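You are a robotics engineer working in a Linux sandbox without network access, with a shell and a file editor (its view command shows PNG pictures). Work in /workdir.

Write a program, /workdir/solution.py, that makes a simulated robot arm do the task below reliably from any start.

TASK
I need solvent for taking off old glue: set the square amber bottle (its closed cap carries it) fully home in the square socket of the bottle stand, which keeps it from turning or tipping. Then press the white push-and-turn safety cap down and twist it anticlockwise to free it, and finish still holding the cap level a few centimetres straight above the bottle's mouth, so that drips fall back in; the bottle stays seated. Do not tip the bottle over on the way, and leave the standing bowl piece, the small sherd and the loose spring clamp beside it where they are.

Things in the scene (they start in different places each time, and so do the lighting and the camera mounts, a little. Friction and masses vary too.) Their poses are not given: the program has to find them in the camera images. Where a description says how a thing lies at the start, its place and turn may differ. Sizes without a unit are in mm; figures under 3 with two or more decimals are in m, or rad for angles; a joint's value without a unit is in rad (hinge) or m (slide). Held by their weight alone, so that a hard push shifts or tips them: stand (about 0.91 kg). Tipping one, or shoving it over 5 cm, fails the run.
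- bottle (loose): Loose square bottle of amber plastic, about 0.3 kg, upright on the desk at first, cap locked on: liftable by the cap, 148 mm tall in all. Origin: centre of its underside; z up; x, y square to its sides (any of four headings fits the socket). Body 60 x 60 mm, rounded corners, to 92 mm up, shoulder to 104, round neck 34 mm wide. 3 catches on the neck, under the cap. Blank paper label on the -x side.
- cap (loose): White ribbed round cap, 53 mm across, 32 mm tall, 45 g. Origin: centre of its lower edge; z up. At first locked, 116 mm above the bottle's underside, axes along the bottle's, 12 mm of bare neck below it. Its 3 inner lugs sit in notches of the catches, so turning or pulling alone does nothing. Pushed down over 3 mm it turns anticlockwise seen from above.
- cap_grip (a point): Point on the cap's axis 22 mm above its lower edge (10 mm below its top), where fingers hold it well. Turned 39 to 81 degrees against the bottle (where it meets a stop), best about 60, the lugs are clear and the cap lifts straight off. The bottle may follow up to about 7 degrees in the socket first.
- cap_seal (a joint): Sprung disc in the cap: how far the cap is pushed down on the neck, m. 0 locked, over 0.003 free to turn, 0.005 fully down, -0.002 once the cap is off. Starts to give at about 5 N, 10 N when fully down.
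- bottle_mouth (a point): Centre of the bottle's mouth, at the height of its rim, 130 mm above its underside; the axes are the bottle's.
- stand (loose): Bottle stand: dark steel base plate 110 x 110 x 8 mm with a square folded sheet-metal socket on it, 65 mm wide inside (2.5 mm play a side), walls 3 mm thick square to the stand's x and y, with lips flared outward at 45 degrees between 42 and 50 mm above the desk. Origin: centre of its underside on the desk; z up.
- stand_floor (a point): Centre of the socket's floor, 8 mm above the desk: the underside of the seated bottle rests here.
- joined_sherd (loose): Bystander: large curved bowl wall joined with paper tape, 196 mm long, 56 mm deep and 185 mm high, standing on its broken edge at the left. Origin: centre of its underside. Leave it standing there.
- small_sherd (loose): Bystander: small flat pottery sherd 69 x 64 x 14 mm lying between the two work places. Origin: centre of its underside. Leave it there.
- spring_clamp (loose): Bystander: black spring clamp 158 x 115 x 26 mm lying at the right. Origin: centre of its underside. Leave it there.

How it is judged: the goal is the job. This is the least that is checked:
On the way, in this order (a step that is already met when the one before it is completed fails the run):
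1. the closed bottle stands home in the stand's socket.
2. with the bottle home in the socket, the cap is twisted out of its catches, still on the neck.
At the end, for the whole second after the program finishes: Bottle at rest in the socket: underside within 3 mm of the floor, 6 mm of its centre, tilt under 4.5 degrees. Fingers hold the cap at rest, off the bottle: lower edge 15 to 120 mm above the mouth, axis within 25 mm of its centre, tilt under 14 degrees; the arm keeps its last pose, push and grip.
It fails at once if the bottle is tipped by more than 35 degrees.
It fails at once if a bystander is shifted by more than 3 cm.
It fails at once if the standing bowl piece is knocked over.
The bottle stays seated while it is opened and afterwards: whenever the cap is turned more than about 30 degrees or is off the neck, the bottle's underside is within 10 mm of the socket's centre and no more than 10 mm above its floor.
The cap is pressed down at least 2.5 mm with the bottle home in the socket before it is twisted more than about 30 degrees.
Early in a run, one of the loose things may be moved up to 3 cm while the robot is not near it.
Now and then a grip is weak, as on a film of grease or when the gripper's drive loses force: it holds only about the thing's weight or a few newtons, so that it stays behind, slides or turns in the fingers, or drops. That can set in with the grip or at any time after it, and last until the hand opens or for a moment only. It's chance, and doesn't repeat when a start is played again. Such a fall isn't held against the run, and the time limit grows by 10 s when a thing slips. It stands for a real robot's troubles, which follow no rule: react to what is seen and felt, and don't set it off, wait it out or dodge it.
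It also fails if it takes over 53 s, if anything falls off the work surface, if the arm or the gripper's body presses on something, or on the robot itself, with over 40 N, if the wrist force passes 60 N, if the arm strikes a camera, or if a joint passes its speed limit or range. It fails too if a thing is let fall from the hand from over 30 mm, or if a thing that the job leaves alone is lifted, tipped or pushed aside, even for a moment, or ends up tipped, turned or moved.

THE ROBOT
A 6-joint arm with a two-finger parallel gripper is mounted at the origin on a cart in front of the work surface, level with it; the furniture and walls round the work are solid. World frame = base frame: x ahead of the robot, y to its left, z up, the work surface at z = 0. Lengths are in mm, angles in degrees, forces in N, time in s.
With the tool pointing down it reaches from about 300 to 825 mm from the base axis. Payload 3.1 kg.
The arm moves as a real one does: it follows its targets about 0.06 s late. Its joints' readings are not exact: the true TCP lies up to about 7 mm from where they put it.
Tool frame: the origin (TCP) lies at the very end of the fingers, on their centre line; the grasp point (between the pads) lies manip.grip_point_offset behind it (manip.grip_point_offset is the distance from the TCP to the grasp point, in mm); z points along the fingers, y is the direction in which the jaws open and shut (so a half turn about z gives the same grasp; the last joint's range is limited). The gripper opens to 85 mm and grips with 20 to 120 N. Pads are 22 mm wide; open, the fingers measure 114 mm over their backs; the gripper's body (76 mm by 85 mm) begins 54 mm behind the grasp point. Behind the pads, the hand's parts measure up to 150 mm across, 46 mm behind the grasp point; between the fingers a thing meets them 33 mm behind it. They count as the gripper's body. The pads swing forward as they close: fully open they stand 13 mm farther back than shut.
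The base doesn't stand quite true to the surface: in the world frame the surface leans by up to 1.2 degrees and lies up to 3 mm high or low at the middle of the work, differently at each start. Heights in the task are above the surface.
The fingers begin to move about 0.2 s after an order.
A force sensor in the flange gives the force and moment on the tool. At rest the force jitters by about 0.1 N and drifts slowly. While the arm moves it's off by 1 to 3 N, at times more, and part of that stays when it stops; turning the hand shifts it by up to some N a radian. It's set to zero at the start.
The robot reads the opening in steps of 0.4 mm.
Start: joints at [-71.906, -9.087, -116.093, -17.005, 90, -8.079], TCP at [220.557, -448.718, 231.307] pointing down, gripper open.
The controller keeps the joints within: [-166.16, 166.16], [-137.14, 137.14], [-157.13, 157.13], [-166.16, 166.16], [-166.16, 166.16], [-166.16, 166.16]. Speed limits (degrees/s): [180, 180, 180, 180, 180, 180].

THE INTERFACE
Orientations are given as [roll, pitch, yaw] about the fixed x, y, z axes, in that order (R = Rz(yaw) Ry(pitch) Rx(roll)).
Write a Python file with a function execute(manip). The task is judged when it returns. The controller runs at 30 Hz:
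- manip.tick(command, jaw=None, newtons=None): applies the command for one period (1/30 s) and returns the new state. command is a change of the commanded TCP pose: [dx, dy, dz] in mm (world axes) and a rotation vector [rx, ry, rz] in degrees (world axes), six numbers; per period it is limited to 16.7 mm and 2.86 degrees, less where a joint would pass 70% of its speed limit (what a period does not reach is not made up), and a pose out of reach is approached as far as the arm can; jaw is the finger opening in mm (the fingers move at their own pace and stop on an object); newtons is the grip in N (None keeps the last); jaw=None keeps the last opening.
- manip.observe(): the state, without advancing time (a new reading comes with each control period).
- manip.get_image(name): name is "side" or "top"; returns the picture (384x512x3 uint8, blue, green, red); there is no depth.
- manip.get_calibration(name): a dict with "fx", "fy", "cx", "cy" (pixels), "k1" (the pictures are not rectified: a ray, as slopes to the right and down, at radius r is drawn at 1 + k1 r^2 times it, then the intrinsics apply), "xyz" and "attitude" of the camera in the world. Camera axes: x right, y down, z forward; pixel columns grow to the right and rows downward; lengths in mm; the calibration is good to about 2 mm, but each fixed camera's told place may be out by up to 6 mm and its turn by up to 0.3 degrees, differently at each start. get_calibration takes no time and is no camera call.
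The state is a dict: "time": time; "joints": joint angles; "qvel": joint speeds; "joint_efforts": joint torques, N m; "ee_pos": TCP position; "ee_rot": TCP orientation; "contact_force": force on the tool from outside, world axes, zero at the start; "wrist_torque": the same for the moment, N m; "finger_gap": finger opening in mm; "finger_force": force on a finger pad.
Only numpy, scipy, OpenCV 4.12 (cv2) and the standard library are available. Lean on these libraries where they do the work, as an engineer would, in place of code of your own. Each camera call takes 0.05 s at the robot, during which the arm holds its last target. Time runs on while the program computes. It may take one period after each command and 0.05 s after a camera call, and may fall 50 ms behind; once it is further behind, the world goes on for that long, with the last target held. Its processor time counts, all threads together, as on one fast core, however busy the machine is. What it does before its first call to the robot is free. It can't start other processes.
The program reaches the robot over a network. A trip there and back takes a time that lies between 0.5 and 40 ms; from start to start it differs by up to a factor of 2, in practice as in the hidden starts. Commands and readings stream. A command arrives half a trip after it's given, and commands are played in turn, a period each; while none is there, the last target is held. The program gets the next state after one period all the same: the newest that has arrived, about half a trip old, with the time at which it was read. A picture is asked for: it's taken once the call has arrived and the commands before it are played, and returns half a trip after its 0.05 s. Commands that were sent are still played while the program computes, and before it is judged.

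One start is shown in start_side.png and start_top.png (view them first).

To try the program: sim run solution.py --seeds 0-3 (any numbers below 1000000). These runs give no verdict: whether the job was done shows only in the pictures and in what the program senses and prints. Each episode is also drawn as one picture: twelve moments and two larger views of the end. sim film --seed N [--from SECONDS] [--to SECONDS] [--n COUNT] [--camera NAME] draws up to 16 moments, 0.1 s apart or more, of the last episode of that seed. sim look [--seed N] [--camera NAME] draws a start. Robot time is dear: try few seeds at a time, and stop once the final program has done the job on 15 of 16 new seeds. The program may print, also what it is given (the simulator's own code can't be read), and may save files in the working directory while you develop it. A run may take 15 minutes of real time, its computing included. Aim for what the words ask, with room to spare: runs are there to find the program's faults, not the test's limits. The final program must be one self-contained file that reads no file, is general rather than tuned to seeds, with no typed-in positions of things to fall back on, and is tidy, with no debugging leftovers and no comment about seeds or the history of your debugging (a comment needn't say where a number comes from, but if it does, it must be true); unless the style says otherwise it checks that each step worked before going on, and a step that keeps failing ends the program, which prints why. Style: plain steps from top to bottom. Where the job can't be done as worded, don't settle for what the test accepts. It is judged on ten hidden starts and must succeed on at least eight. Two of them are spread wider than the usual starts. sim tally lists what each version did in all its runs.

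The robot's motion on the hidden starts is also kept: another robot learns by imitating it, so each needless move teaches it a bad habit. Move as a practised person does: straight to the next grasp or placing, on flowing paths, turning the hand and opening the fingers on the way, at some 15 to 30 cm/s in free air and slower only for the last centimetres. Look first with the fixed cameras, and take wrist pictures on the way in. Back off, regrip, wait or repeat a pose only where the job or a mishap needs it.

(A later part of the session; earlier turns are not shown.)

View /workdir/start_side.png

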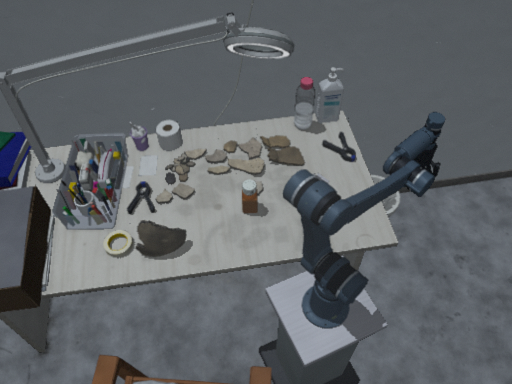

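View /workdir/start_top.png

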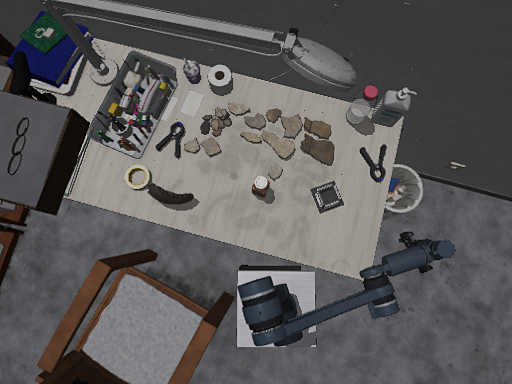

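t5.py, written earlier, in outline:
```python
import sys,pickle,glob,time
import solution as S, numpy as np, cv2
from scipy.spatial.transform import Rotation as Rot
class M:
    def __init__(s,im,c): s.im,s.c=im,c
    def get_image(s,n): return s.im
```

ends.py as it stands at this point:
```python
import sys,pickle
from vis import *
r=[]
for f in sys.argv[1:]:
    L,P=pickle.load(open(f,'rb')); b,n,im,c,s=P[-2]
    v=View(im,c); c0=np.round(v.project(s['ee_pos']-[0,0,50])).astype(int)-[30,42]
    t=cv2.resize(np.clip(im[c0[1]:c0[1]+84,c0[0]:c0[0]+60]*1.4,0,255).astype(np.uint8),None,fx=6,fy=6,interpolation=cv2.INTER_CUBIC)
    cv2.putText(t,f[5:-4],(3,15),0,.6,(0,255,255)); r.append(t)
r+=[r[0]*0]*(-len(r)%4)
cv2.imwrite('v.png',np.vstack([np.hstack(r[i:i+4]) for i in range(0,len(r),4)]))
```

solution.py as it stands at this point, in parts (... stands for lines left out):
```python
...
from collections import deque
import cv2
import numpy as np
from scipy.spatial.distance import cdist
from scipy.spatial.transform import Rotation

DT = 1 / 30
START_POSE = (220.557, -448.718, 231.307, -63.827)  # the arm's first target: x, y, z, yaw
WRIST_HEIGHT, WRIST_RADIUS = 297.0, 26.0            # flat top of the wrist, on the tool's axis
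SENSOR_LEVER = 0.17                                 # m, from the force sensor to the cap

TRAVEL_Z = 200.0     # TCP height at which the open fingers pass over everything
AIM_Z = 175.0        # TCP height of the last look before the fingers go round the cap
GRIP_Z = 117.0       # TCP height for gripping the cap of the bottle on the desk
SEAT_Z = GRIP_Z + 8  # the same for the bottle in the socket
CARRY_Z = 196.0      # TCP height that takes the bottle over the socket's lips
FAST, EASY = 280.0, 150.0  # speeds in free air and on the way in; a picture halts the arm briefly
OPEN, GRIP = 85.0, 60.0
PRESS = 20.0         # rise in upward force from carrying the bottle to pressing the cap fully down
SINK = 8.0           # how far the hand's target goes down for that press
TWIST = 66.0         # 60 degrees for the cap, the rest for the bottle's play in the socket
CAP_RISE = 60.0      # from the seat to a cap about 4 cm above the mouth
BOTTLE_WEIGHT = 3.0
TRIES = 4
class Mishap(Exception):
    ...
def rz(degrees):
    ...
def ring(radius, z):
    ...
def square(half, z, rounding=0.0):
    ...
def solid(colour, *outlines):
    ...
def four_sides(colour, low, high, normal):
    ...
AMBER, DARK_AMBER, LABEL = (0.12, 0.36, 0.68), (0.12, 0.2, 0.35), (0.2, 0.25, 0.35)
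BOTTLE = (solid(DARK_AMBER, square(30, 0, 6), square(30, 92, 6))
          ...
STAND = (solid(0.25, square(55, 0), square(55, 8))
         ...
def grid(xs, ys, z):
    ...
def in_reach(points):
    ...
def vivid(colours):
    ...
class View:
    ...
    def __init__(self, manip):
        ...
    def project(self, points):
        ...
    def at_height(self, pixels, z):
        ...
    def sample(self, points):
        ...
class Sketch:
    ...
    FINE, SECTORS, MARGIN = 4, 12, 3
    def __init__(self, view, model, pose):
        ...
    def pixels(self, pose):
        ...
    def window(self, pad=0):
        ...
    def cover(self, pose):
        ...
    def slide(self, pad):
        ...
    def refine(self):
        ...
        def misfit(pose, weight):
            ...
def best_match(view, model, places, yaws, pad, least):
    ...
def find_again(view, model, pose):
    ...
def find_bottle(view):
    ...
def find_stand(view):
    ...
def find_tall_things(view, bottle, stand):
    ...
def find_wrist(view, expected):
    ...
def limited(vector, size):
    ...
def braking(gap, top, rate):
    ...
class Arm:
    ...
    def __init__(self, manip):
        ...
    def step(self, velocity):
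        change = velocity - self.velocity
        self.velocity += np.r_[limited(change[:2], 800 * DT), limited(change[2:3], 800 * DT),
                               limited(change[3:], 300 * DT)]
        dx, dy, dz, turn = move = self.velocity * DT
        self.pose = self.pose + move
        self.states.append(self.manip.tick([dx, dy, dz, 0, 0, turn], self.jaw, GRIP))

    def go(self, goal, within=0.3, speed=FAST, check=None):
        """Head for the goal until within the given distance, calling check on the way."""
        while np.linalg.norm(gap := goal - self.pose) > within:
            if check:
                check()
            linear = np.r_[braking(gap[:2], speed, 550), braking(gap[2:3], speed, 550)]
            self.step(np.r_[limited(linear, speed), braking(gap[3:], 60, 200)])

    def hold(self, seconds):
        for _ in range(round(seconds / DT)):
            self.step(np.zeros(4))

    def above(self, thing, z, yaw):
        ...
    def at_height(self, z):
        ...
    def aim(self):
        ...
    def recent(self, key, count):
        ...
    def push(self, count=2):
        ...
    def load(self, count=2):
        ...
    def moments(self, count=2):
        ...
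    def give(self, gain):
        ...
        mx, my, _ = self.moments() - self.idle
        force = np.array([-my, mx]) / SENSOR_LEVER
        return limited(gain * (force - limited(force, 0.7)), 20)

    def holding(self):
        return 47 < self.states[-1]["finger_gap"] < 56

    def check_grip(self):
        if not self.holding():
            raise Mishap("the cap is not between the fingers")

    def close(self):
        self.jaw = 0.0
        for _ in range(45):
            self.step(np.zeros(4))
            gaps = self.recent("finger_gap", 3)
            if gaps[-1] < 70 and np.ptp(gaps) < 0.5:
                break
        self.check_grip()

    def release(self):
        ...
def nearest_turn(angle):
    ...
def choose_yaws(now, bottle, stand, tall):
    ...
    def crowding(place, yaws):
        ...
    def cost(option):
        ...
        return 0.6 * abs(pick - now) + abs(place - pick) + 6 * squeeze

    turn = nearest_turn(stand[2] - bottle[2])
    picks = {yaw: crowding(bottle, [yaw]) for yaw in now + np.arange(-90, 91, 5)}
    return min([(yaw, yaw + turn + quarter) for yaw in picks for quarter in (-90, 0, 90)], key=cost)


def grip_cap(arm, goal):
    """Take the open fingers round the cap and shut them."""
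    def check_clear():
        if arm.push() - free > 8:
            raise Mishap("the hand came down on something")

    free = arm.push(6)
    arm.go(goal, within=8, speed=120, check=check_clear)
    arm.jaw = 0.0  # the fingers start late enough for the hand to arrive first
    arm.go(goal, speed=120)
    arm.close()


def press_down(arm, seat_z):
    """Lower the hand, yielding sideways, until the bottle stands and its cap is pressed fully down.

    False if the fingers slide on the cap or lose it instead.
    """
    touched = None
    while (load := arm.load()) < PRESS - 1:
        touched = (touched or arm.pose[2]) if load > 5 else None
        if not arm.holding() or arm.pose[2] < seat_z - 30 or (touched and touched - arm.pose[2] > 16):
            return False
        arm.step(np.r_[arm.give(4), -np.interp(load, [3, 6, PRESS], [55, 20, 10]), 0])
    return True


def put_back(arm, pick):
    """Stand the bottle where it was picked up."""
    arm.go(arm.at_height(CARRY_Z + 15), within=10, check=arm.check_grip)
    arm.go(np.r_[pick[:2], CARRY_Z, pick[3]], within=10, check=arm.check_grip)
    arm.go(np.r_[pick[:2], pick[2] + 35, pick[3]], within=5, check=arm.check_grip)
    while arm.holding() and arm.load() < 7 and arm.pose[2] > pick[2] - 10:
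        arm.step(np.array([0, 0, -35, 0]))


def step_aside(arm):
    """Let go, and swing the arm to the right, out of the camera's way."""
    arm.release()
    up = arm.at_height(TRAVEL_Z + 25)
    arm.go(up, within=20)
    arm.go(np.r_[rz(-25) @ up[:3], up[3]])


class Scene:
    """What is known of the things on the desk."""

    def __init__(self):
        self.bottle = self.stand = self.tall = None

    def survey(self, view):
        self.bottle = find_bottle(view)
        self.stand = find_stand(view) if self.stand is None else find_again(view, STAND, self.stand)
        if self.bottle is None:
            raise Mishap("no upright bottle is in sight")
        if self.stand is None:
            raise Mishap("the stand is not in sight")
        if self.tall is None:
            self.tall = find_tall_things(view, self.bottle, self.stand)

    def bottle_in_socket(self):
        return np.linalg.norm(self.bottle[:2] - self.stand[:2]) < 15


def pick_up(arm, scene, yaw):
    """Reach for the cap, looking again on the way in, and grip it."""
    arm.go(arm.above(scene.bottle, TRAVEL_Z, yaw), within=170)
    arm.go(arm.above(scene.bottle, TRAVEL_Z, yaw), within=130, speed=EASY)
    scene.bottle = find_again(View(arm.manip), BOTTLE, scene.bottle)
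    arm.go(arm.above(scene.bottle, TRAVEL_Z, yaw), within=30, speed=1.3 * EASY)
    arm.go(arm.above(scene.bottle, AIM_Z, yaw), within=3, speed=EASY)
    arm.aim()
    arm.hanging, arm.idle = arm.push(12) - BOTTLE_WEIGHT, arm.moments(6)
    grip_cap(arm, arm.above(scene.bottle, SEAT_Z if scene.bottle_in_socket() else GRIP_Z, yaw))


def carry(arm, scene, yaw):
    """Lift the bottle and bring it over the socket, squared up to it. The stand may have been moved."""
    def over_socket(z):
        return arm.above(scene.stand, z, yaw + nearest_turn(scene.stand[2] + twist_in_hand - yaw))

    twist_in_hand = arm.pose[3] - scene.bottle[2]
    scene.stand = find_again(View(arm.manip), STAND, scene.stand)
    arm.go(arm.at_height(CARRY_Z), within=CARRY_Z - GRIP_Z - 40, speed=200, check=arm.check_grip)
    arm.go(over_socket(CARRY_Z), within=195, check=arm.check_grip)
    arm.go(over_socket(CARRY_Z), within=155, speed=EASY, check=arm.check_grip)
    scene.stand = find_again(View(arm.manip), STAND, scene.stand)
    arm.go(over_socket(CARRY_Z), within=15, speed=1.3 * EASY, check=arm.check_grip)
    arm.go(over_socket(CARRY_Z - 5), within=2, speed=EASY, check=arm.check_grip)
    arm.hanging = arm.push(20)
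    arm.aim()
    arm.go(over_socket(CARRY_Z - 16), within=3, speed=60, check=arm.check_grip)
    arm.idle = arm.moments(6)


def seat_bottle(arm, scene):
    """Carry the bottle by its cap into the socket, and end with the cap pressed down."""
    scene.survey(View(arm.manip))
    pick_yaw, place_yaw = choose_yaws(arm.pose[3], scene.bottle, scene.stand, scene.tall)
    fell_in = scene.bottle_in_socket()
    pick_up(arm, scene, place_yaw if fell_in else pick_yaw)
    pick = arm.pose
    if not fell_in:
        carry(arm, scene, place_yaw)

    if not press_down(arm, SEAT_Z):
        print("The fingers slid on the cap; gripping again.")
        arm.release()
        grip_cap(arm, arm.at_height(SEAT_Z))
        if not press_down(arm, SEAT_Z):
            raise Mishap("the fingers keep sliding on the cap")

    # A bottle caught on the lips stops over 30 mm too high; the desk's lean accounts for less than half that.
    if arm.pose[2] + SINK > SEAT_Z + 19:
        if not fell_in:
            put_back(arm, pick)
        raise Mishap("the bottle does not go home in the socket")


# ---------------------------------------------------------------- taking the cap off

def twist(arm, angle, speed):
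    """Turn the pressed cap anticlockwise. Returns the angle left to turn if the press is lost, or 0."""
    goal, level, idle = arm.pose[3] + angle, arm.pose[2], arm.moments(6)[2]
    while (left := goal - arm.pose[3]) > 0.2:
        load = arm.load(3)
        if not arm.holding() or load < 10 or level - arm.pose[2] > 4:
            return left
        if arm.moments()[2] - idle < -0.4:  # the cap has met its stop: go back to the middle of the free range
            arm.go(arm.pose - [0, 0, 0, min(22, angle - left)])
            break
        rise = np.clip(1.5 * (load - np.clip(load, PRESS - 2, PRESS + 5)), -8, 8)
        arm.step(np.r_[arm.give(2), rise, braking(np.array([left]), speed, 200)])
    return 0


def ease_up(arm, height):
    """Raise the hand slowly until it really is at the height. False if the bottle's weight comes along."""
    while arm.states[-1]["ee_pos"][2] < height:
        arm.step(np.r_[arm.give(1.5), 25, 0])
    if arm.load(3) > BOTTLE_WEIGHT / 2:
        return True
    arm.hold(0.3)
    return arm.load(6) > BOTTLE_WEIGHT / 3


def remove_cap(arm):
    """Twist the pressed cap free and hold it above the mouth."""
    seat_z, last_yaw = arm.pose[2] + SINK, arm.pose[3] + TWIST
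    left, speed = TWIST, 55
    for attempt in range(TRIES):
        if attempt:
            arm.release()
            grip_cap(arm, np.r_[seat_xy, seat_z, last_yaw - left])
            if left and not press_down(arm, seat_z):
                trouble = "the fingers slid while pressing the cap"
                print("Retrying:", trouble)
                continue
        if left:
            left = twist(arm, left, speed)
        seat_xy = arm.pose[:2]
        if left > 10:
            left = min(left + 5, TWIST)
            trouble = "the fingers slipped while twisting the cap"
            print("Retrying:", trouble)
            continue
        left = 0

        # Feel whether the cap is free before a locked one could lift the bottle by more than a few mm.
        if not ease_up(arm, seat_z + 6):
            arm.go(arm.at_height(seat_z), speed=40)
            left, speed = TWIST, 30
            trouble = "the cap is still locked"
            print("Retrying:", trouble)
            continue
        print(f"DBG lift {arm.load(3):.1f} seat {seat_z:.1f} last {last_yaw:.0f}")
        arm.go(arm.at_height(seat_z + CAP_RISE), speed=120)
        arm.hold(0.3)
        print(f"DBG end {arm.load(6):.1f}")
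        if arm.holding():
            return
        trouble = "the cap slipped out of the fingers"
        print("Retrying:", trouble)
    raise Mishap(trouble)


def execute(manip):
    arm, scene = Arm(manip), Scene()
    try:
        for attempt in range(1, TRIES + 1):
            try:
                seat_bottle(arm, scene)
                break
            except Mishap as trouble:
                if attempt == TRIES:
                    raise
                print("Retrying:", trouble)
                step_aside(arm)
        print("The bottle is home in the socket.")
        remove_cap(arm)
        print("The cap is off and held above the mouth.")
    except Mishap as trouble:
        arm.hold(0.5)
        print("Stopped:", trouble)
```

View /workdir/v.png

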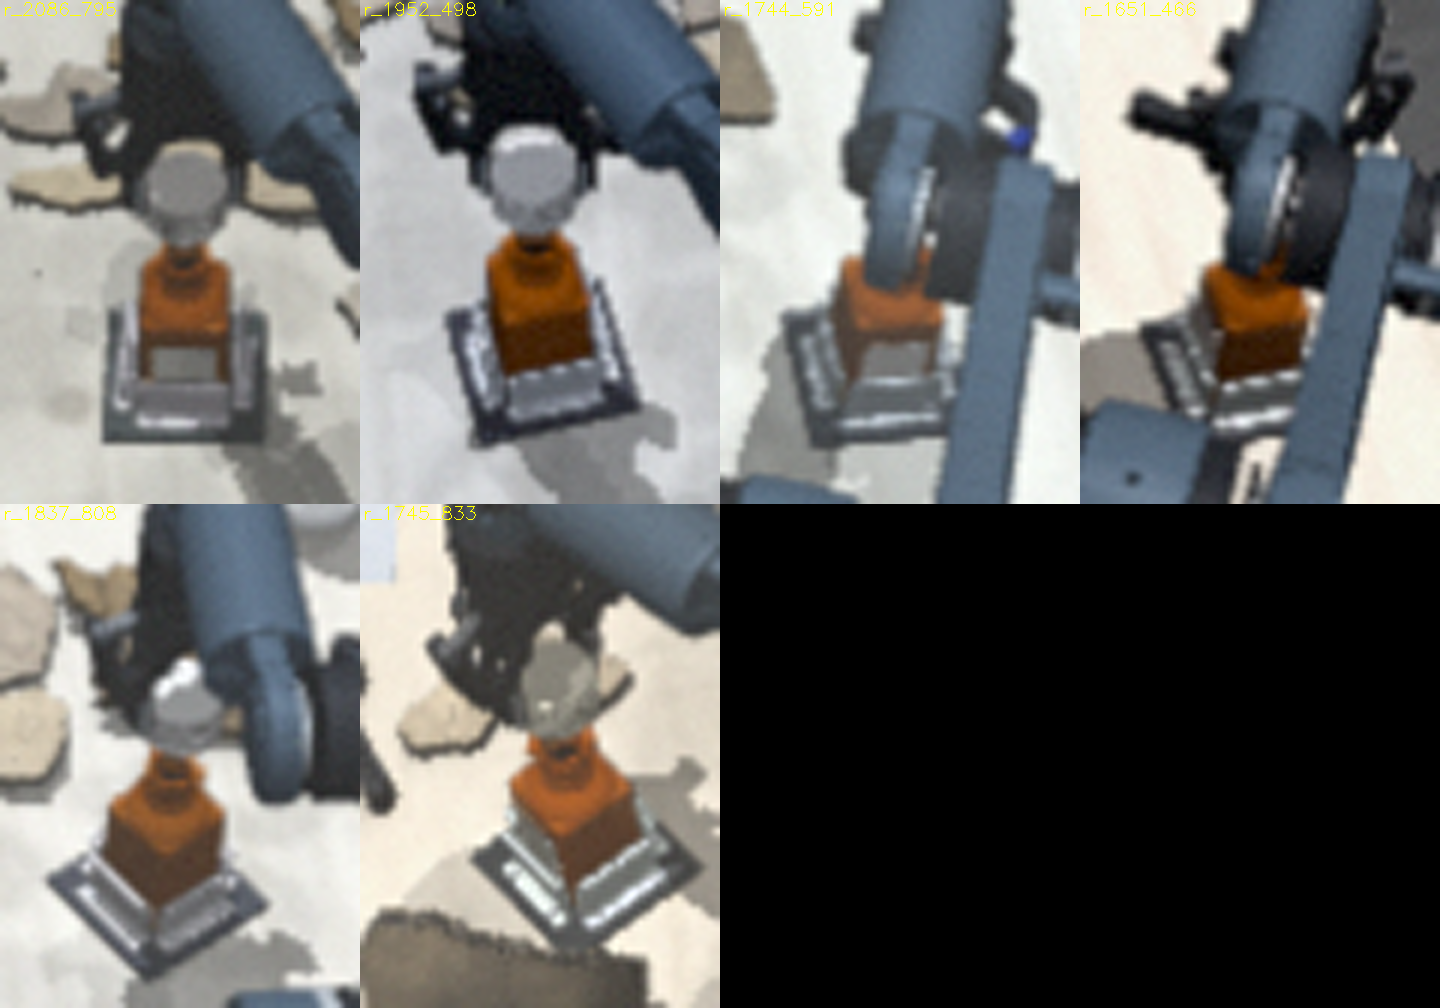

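```bash
cd /workdir; cat > t7.py <<'E'
import sys,pickle
from t5 import *
rows=[];tri=[]
for k,f in enumerate(sorted(glob.glob('data/r_*')+glob.glob('old/r_*'))):
    L,P=pickle.load(open(f,'rb')); o={}
    for i,(b4,n,im,c,s) in enumerate(P):
        if np.linalg.norm(b4['ee_pos']-s['ee_pos'])>.6: continue
        v=S.View(M(im,c)); R=Rot.from_euler('xyz',s['ee_rot'],degrees=True).as_matrix(); w=s['ee_pos']-R[:,2]*297
        d=S.find_wrist(v,w)
        if d is None: continue
        sl=(w-v.eye)[:2]/(v.eye[2]-w[2]); a=np.radians(s['joints'][0])
        if n=='top': rows.append((k,d,sl,a))
        if i>=len(P)-2: o[n]=(d,sl)
    if len(o)==2: tri.append(o); print(f,o)
    # where the hand ended up against where it was aimed
    z=[l for l in L if l[0]=='0']; 
n=rows[-1][0]+1; A=[];y=[]
for k,d,sl,a in rows:
    for j in (0,1):
        r=np.zeros(2*n+3); r[2*k+j]=1; r[-3:]=sl[j],[np.cos(a),np.sin(a)][j],[-np.sin(a),np.cos(a)][j]; A.append(r); y.append(d[j])
A=np.array(A);y=np.array(y)
for cols in ([0,1,2],[0],[0,2],[1,2]):
    B=np.c_[A[:,:-3],A[:,-3:][:,cols]]; x=np.linalg.lstsq(B,y,rcond=None)[0]; print(cols,x[2*n:],np.std(B@x-y))
D=np.array([o['side'][0]-o['top'][0] for o in tri]); G=np.array([o['side'][1]-o['top'][1] for o in tri])
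h=(D*G).sum(1)/(G*G).sum(1); print('dH by triangulation',h,h.mean(),h.std()/np.sqrt(len(h)))
E
python3 t7.py
```

```text
data/r_1651_466.pkl {'side': (array([-4.5,  2. ]), array([ 0.9, -0.7])), 'top': (array([-5.5,  0.5]), array([ 0.2, -0.3]))}
data/r_1744_591.pkl {'side': (array([-5. ,  6.5]), array([ 0.9, -0.7])), 'top': (array([-1., -1.]), array([ 0.2, -0.2]))}
data/r_1745_833.pkl {'side': (array([ -4., -13.]), array([ 1. , -0.2])), 'top': (array([ 0.5, -6.5]), array([0.3, 0.2]))}
data/r_1837_808.pkl {'side': (array([-12.5,  13.5]), array([ 1. , -0.6])), 'top': (array([ 4.5, -0.5]), array([ 0.3, -0.1]))}
data/r_1952_498.pkl {'side': (array([ 3., -1.]), array([ 0.9, -0.3])), 'top': (array([ 0., -4.]), array([0.3, 0.1]))}
data/r_2086_795.pkl {'side': (array([-8.5,  0.5]), array([ 1. , -0.4])), 'top': (array([-8. , -2.5]), array([0.3, 0. ]))}
old/r_1577_586.pkl {'side': (array([ 0.5, -6. ]), array([ 1. , -0.6])), 'top': (array([-1. , -6.5]), array([ 0.3, -0.2]))}
old/r_1685_459.pkl {'side': (array([2. , 6.5]), array([ 1. , -0.2])), 'top': (array([ 6., -2.]), array([0.3, 0.2]))}
old/r_1887_688.pkl {'side': (array([-16. ,   5.5]), array([ 1. , -0.4])), 'top': (array([ 3., -3.]), array([0.3, 0. ]))}
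old/r_2141_775.pkl {'side': (array([-7.5, -4. ]), array([ 0.9, -0.8])), 'top': (array([-8.5,  6.5]), array([ 0.2, -0.4]))}
[0, 1, 2] [-3.4 -0.6 -3.6] 0.8074381732429644
[0] [-5.3] 1.602720250162161
[0, 2] [-4.5 -3.5] 0.8078348112988354
[1, 2] [-2.1 -3.8] 0.8107513608122472
dH by triangulation [ -0.   -8.8  -0.6 -27.4   1.2  -2.5   1.2  -9.9 -25.1   8.3] -6.3545867713139526 3.50476341839044
```

```bash
cd /workdir; cat > t8.py <<'E'
import sys,pickle
from t5 import *
r=[]
for f in sys.argv[1:]:
    L,P=pickle.load(open(f,'rb'))
    z=np.array([l[1][2] for l in L]); T=np.array([l[3]['wrist_torque'] for l in L]); yaw=np.array([l[2][2] for l in L])
    low=len(z)-1-np.argmin(z[::-1]); i0=low
    while z[i0]<176: i0-=1
    a=np.radians(L[low][3]['joints'][0]); B=np.array([[np.cos(a),np.sin(a)],[-np.sin(a),np.cos(a)]])
    i1=i0
    while L[i1][3]['contact_force'][2]<2: i1+=1
    dT=T[i1-7:i1-2].mean(0)-T[i0-3:i0+3].mean(0)
    print(f,'side load (radial,tang)',B@np.array([-dT[1],dT[0]])/.25,'pos-target: floor',B@(L[i1-2][3]['ee_pos']-L[i0][1])[:2],'twisted',B@(L[low][3]['ee_pos']-L[i0][1])[:2])
    b,n,im,c,s=P[-2]; v=S.View(M(im,c)); R=Rot.from_euler('xyz',s['ee_rot'],degrees=True).as_matrix(); w=s['ee_pos']-R[:,2]*297; d=np.r_[S.find_wrist(v,w),0]
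    c0=np.round(v.project(s['ee_pos']+[0,0,110])).astype(int)-[24,60]
    t=cv2.resize(np.clip(im[c0[1]:c0[1]+120,c0[0]:c0[0]+48]*1.5,0,255).astype(np.uint8),None,fx=8,fy=8,interpolation=cv2.INTER_CUBIC)
    for h,rad in((297,26),(31,26.5),(-1,26.5)):
        q=v.project(S.ring(rad,0)+s['ee_pos']-R[:,2]*h+d); cv2.polylines(t,[((q-c0+.5)*8).astype(np.int32)],True,(0,255,0),1)
    r.append(t)
cv2.imwrite('v.png',np.hstack(r[:6]))
E
python3 t8.py data/r_2086* data/r_1952* data/r_1745* data/r_1837* old/r_1685* old/r_1887* data/r_1744* data/r_1651*
```

View /workdir/v.png

```text
data/r_2086_795.pkl side load (radial,tang) [-0.1 -0. ] pos-target: floor [0.3 0.1] twisted [1.9 1.3]
data/r_1952_498.pkl side load (radial,tang) [-0.2  0.1] pos-target: floor [ 0.6 -1.6] twisted [ 1.1 -1.1]
data/r_1745_833.pkl side load (radial,tang) [-0. -0.] pos-target: floor [0.2 0.5] twisted [1.8 1.3]
data/r_1837_808.pkl side load (radial,tang) [-0.1  0.1] pos-target: floor [ 0.1 -0. ] twisted [2.7 0.3]
old/r_1685_459.pkl side load (radial,tang) [-0.  -0.2] pos-target: floor [-1.1  0.4] twisted [-0.7 -0.1]
old/r_1887_688.pkl side load (radial,tang) [ 0.1 -0.1] pos-target: floor [-1.1  2. ] twisted [-0.7  0.4]
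data/r_1744_591.pkl side load (radial,tang) [-0.4 -1.2] pos-target: floor [-0.1 -1.7] twisted [ 1.6 -1.3]
data/r_1651_466.pkl side load (radial,tang) [ 0.1 -0.2] pos-target: floor [ 0.3 -1.4] twisted [3.1 1.5]
```

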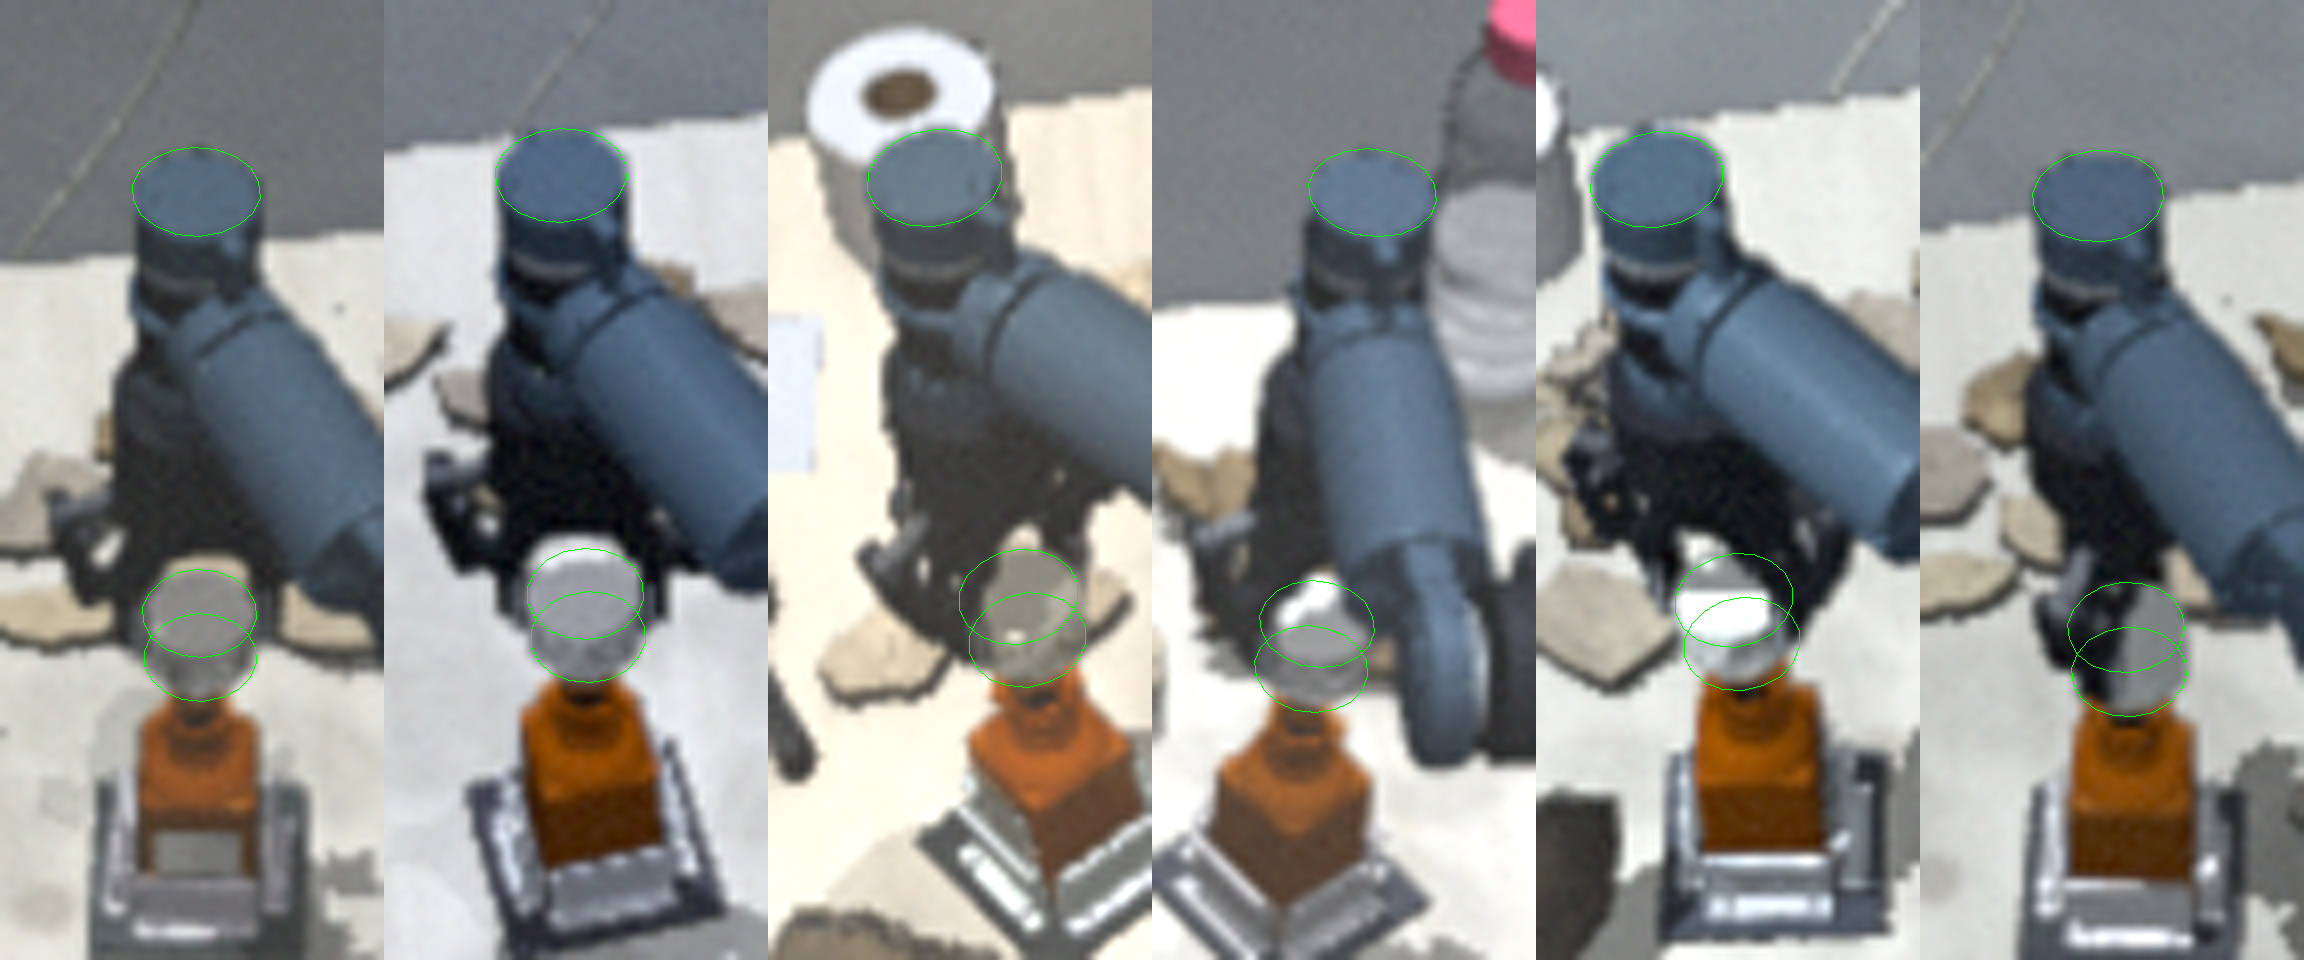

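```bash
cd /workdir; python3 - <<'E'
s=open('solution.py').read()
s=s.replace("297.0, 26.0 ","295.0, 26.0 ")
s=s.replace('''    def check_grip(self):
        if not self.holding():
            raise Mishap("the cap is not between the fingers")
''','''    def firm(self):
        return self.holding() and self.recent("finger_force", 2).max() > GRIP / 3

    def check_grip(self):
        if not self.holding():
            raise Mishap("the cap is not between the fingers")
''')
s=s.replace('''    def go(self, goal, within=0.3, speed=FAST, check=None):
        """Head for the goal until within the given distance, calling check on the way."""
        while np.linalg.norm(gap := goal - self.pose) > within:
            if check:
                check()
            linear = np.r_[braking(gap[:2], speed, 550), braking(gap[2:3], speed, 550)]
            self.step(np.r_[limited(linear, speed), braking(gap[3:], 60, 200)])
''','''    def go(self, goal, within=0.3, speed=FAST, as_long_as=lambda: True):
        """Head for the goal until within the given distance. False if the condition ends the move."""
        while np.linalg.norm(gap := goal - self.pose) > within:
            if not as_long_as():
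                return False
            linear = np.r_[braking(gap[:2], speed, 550), braking(gap[2:3], speed, 550)]
            self.step(np.r_[limited(linear, speed), braking(gap[3:], 60, 200)])
        return True

    def bring(self, goal, within, speed=FAST):
        """The same with the bottle in the hand."""
        if not self.go(goal, within, speed, self.holding):
            raise Mishap("the bottle slipped out of the fingers")
''')
s=s.replace('''    def check_grip(self):
        if not self.holding():
            raise Mishap("the cap is not between the fingers")

''','')
s=s.replace('''                break
        self.check_grip()
''','''                break
''')
a=s.index('def grip_cap'); 
s=s[:a]+'''def grip_cap(arm, goal):
    """Take the open fingers round the cap and shut them."""
    free = arm.push(6)
    if not arm.go(goal, within=8, speed=120, as_long_as=lambda: arm.push() - free < 8):
        raise Mishap("the hand came down on something")
    arm.jaw = 0.0  # the fingers start late enough for the hand to arrive first
    arm.go(goal, speed=120)
    arm.close()
    if not arm.holding():
        raise Mishap("the fingers missed the cap")


def set_down(arm, z):
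    """Lower what the fingers still hold until it stands, at about this TCP height, and let go."""
    arm.go(arm.at_height(z - 5), speed=50, as_long_as=lambda: arm.holding() and arm.load() < 9)
    arm.release()


def press_down(arm, seat_z):
    """Lower the hand, yielding sideways, until the bottle stands and its cap is pressed fully down.

    False if the fingers slide on the cap or lose it instead.
    """
    touched = None
    while (load := arm.load()) < PRESS - 1:
        z = arm.pose[2]
        touched = (touched or z) if load > 5 else None
        sliding = z < seat_z - 30 or (touched and touched - z > 16) or (z < seat_z + 8 and not arm.firm())
        if sliding or not arm.holding():
            return False
        arm.step(np.r_[arm.give(4), -np.interp(load, [3, 6, PRESS], [55, 20, 10]), 0])
    return True


def step_aside(arm):
    """Let go, and swing the arm to the right, out of the camera's way."""
    arm.release()
    up = arm.at_height(TRAVEL_Z + 25)
    arm.go(up, within=20)
    arm.go(np.r_[rz(-25) @ up[:3], up[3]])


class Scene:
    """What is known of the things on the desk."""

    def __init__(self):
        self.bottle = self.stand = self.tall = None

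    def survey(self, view):
        self.bottle = find_bottle(view)
        self.stand = find_stand(view) if self.stand is None else find_again(view, STAND, self.stand)
        if self.bottle is None:
            raise Mishap("no upright bottle is in sight")
        if self.stand is None:
            raise Mishap("the stand is not in sight")
        if self.tall is None:
            self.tall = find_tall_things(view, self.bottle, self.stand)


def pick_up(arm, scene, z, yaw):
    """Reach for the cap, looking again on the way in, and grip it."""
    arm.go(arm.above(scene.bottle, TRAVEL_Z, yaw), within=170)
    arm.go(arm.above(scene.bottle, TRAVEL_Z, yaw), within=130, speed=EASY)
    scene.bottle = find_again(View(arm.manip), BOTTLE, scene.bottle)
    arm.go(arm.above(scene.bottle, TRAVEL_Z, yaw), within=30, speed=MEDIUM)
    arm.go(arm.above(scene.bottle, AIM_Z, yaw), within=3, speed=EASY)
    arm.aim()
    arm.hanging, arm.idle = arm.push(12) - BOTTLE_WEIGHT, arm.moments(6)
    grip_cap(arm, arm.above(scene.bottle, z, yaw))


def carry(arm, scene, yaw):
    """Lift the bottle and bring it over the socket, squared up to it. The stand may have been moved."""
    def over_socket(z):
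        return arm.above(scene.stand, z, yaw + nearest_turn(scene.stand[2] + hand_to_bottle - yaw))

    hand_to_bottle = arm.pose[3] - scene.bottle[2]
    scene.stand = find_again(View(arm.manip), STAND, scene.stand)
    if not arm.go(arm.at_height(CARRY_Z), within=CARRY_Z - GRIP_Z - 40, speed=MEDIUM, as_long_as=arm.firm):
        set_down(arm, GRIP_Z)
        raise Mishap("the grip gave way while lifting the bottle")
    arm.bring(over_socket(CARRY_Z), within=195)
    arm.bring(over_socket(CARRY_Z), within=155, speed=EASY)
    scene.stand = find_again(View(arm.manip), STAND, scene.stand)
    arm.bring(over_socket(CARRY_Z), within=15, speed=MEDIUM)
    arm.bring(over_socket(CARRY_Z - 5), within=2, speed=EASY)
    arm.hanging = arm.push(20)
    arm.aim()
    arm.bring(over_socket(CARRY_Z - 16), within=3, speed=60)
    arm.idle = arm.moments(6)


def seat_bottle(arm, scene):
    """Carry the bottle by its cap into the socket, and end with the cap pressed down."""
    scene.survey(View(arm.manip))
    pick_yaw, place_yaw = choose_yaws(arm.pose[3], scene.bottle, scene.stand, scene.tall)
    fell_in = np.linalg.norm(scene.bottle[:2] - scene.stand[:2]) < 20
    if fell_in:
        pick_up(arm, scene, SEAT_Z, place_yaw)
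    else:
        pick_up(arm, scene, GRIP_Z, pick_yaw)
        carry(arm, scene, place_yaw)

    if not press_down(arm, SEAT_Z):
        print("Gripping again: the fingers slid on the cap")
        arm.release()
        grip_cap(arm, arm.at_height(SEAT_Z))
        if not press_down(arm, SEAT_Z):
            raise Mishap("the fingers keep sliding on the cap")

    # A bottle caught on the lips stops over 30 mm too high; the desk's lean accounts for less than half that.
    if arm.pose[2] + SINK > SEAT_Z + 19:
        if not fell_in:  # stand it where it was, for a fresh look and a fresh grip
            arm.bring(arm.at_height(CARRY_Z + 15), within=10)
            arm.bring(arm.above(scene.bottle, CARRY_Z, pick_yaw), within=10)
            arm.bring(arm.above(scene.bottle, GRIP_Z + 35, pick_yaw), within=5)
            set_down(arm, GRIP_Z)
        raise Mishap("the bottle does not go home in the socket")


# ---------------------------------------------------------------- taking the cap off

def twist(arm, angle, speed):
    """Turn the pressed cap anticlockwise while the press lasts. Returns (angle turned, met a stop)."""
    start, level, idle = arm.pose[3], arm.pose[2], arm.moments(6)[2]
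    while (turned := arm.pose[3] - start) < angle - 0.2:
        load = arm.load(3)
        if not arm.firm() or load < 10 or level - arm.pose[2] > 4:
            break
        if arm.moments()[2] - idle < -0.4:
            return turned, True
        rise = np.clip(1.5 * (load - np.clip(load, PRESS - 2, PRESS + 5)), -8, 8)
        arm.step(np.r_[arm.give(2), rise, braking(np.array([angle - turned]), speed, 200)])
    return turned, False


def bottle_follows(arm):
    """True if the bottle's weight hangs on the hand. A doubtful reading is repeated at rest."""
    if arm.load(3) > BOTTLE_WEIGHT / 2:
        return False
    arm.hold(0.3)
    return arm.load(6) < BOTTLE_WEIGHT / 3


def lift_cap(arm, seat_z, surely_free):
    """Raise the cap off the neck, slowly at first so that a locked one barely lifts the bottle.

    Returns "off", "locked" or "slipped".
    """
    while arm.firm() and arm.states[-1]["ee_pos"][2] < seat_z + 6:
        arm.step(np.r_[arm.give(1.5), 25, 0])
    if not arm.firm():
        return "slipped"
    if not surely_free and bottle_follows(arm):
        return "locked"
    arm.go(arm.at_height(seat_z + CAP_RISE), speed=120, as_long_as=arm.firm)
    arm.hold(0.2)
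    if not surely_free and bottle_follows(arm):
        return "locked"
    return "off" if arm.firm() else "slipped"


def remove_cap(arm):
    """Twist the pressed cap free and hold it above the mouth."""
    seat_z, last_yaw = arm.pose[2] + SINK, arm.pose[3] + TWIST
    left, speed, total, surely_free = TWIST, 55, 0, False
    for attempt in range(TRIES):
        if attempt:
            print("Gripping again:", trouble)
            set_down(arm, seat_z)
            grip_cap(arm, np.r_[arm.pose[:2], seat_z, last_yaw - left])
            if left and not press_down(arm, seat_z):
                trouble = "the fingers slid while pressing the cap"
                continue

        if left:
            turned, stopped = twist(arm, left, speed)
            total += turned
            if stopped and total > 60:  # the far stop: go back to the middle of the free range
                arm.go(arm.pose - [0, 0, 0, 24])
                surely_free = True
            elif stopped or left - turned > 8:
                left = min(left - turned + 5, TWIST)
                trouble = "the cap will not turn" if stopped else "the fingers slipped while twisting the cap"
                continue
            left = 0

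        outcome = lift_cap(arm, seat_z, surely_free)
        if outcome == "off":
            return
        if outcome == "locked":
            left, speed, trouble = TWIST, 30, "the cap is still locked"
        else:
            trouble = "the grip gave way while lifting the cap"
    raise Mishap(trouble)


'''+s[s.index('def execute(manip)'):]
s=s.replace("FAST, EASY = 280.0, 150.0  # speeds in free air and on the way in; a picture halts the arm briefly","FAST, MEDIUM, EASY = 280.0, 200.0, 150.0  # mm/s; a picture halts the arm briefly, so it is taken at EASY")
open('solution.py','w').write(s)
E
mk(){ cat solution.py rec.py > $1; cat >> $1; }
# A: first twist falls short without being noticed
mk fA.py <<'E'
_tw=twist; _n=[0]
def twist(arm,angle,speed):
    _n[0]+=1
    if _n[0]==1: _tw(arm,34,speed); return angle,False
    r=_tw(arm,angle,speed); print('twist',r); return r
E
# B: fingers eased open mid-twist, and again while the cap is lifted
mk fB.py <<'E'
_ev={}
_tw=twist; _lc=lift_cap
def twist(arm,a,sp):
    _ev.setdefault('a',len(arm.manip.L)+10); r=_tw(arm,a,sp); print('twist',r); return r
def lift_cap(arm,z,f):
    _ev.setdefault('b',len(arm.manip.L)+24); return _lc(arm,z,f)
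def FAULT(s,jaw):
    return 54.5 if jaw==0 and any(0<=len(s.L)-k<8 for k in _ev.values()) else jaw
E
# C: stand believed 24 mm off on the first carry
mk fC.py <<'E'
_fa=find_again; _n=[0]
def find_again(v,m,p):
    r=_fa(v,m,p)
    if m is STAND:
        _n[0]+=1
        if _n[0]==2: r=r+[-20,14,0]
    return r
E
# D: bottle eased out of the fingers as it enters the socket, forcing the fresh look
mk fD.py <<'E'
_c=carry
def carry(arm,sc,y):
    _c(arm,sc,y); arm.go(arm.at_height(145),speed=50); raise Mishap('test: let go in the socket')
E
mv data/r_* old/; for p in "A 10" "B 11" "C 12" "D 13"; do set -- $p; sim run f$1.py --seeds $2 | grep -v '1 run'; done; python3 ends.py $(ls -tr data/r_*)
```

View /workdir/v.png

```text
seed 10: ran (29.26 s, 0.15 s of it while the program computed)
  peaks (forces smoothed over 0.04 s; joint_speed as a share of its limit): {'wrist_N': 24.2, 'joint_speed': 0.33}
  printed:
    The bottle is home in the socket.
    Gripping again: the cap is still locked
    twist (np.float64(65.88749399284447), False)
    Gripping again: the cap is still locked
    twist (np.float64(65.88749399284447), False)
    Gripping again: the cap is still locked
    twist (np.float64(65.88749399284447), False)
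    The cap is off and held above the mouth.
    r_1990_582
seed 10 drawn, picture: /workdir/pics/film_15_10.png
seed 11: ran (21.75 s, 0.33 s of it while the program computed)
  peaks (forces smoothed over 0.04 s; joint_speed as a share of its limit): {'wrist_N': 19.34, 'joint_speed': 0.54}
  printed:
    Retrying: the grip gave way while lifting the bottle
    The bottle is home in the socket.
    twist (np.float64(28.83333333333332), False)
    Gripping again: the fingers slipped while twisting the cap
    twist (np.float64(41.974287257769625), False)
    Gripping again: the grip gave way while lifting the cap
    The cap is off and held above the mouth.
    r_1532_830
seed 11 drawn, picture: /workdir/pics/film_16_11.png
seed 12: ran (19.35 s, 0.33 s of it while the program computed)
  peaks (forces smoothed over 0.04 s; joint_speed as a share of its limit): {'wrist_N': 22.89, 'joint_speed': 0.3}
  printed:
    Retrying: the grip gave way while lifting the bottle
    The bottle is home in the socket.
    The cap is off and held above the mouth.
    r_1480_818
seed 12 drawn, picture: /workdir/pics/film_17_12.png
seed 13: ran (18.85 s, 0.35 s of it while the program computed)
  peaks (forces smoothed over 0.04 s; joint_speed as a share of its limit): {'wrist_N': 25.45, 'joint_speed': 0.3}
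  printed:
    Retrying: test: let go in the socket
    The bottle is home in the socket.
    The cap is off and held above the mouth.
    r_2067_514
seed 13 drawn, picture: /workdir/pics/film_18_13.png
```

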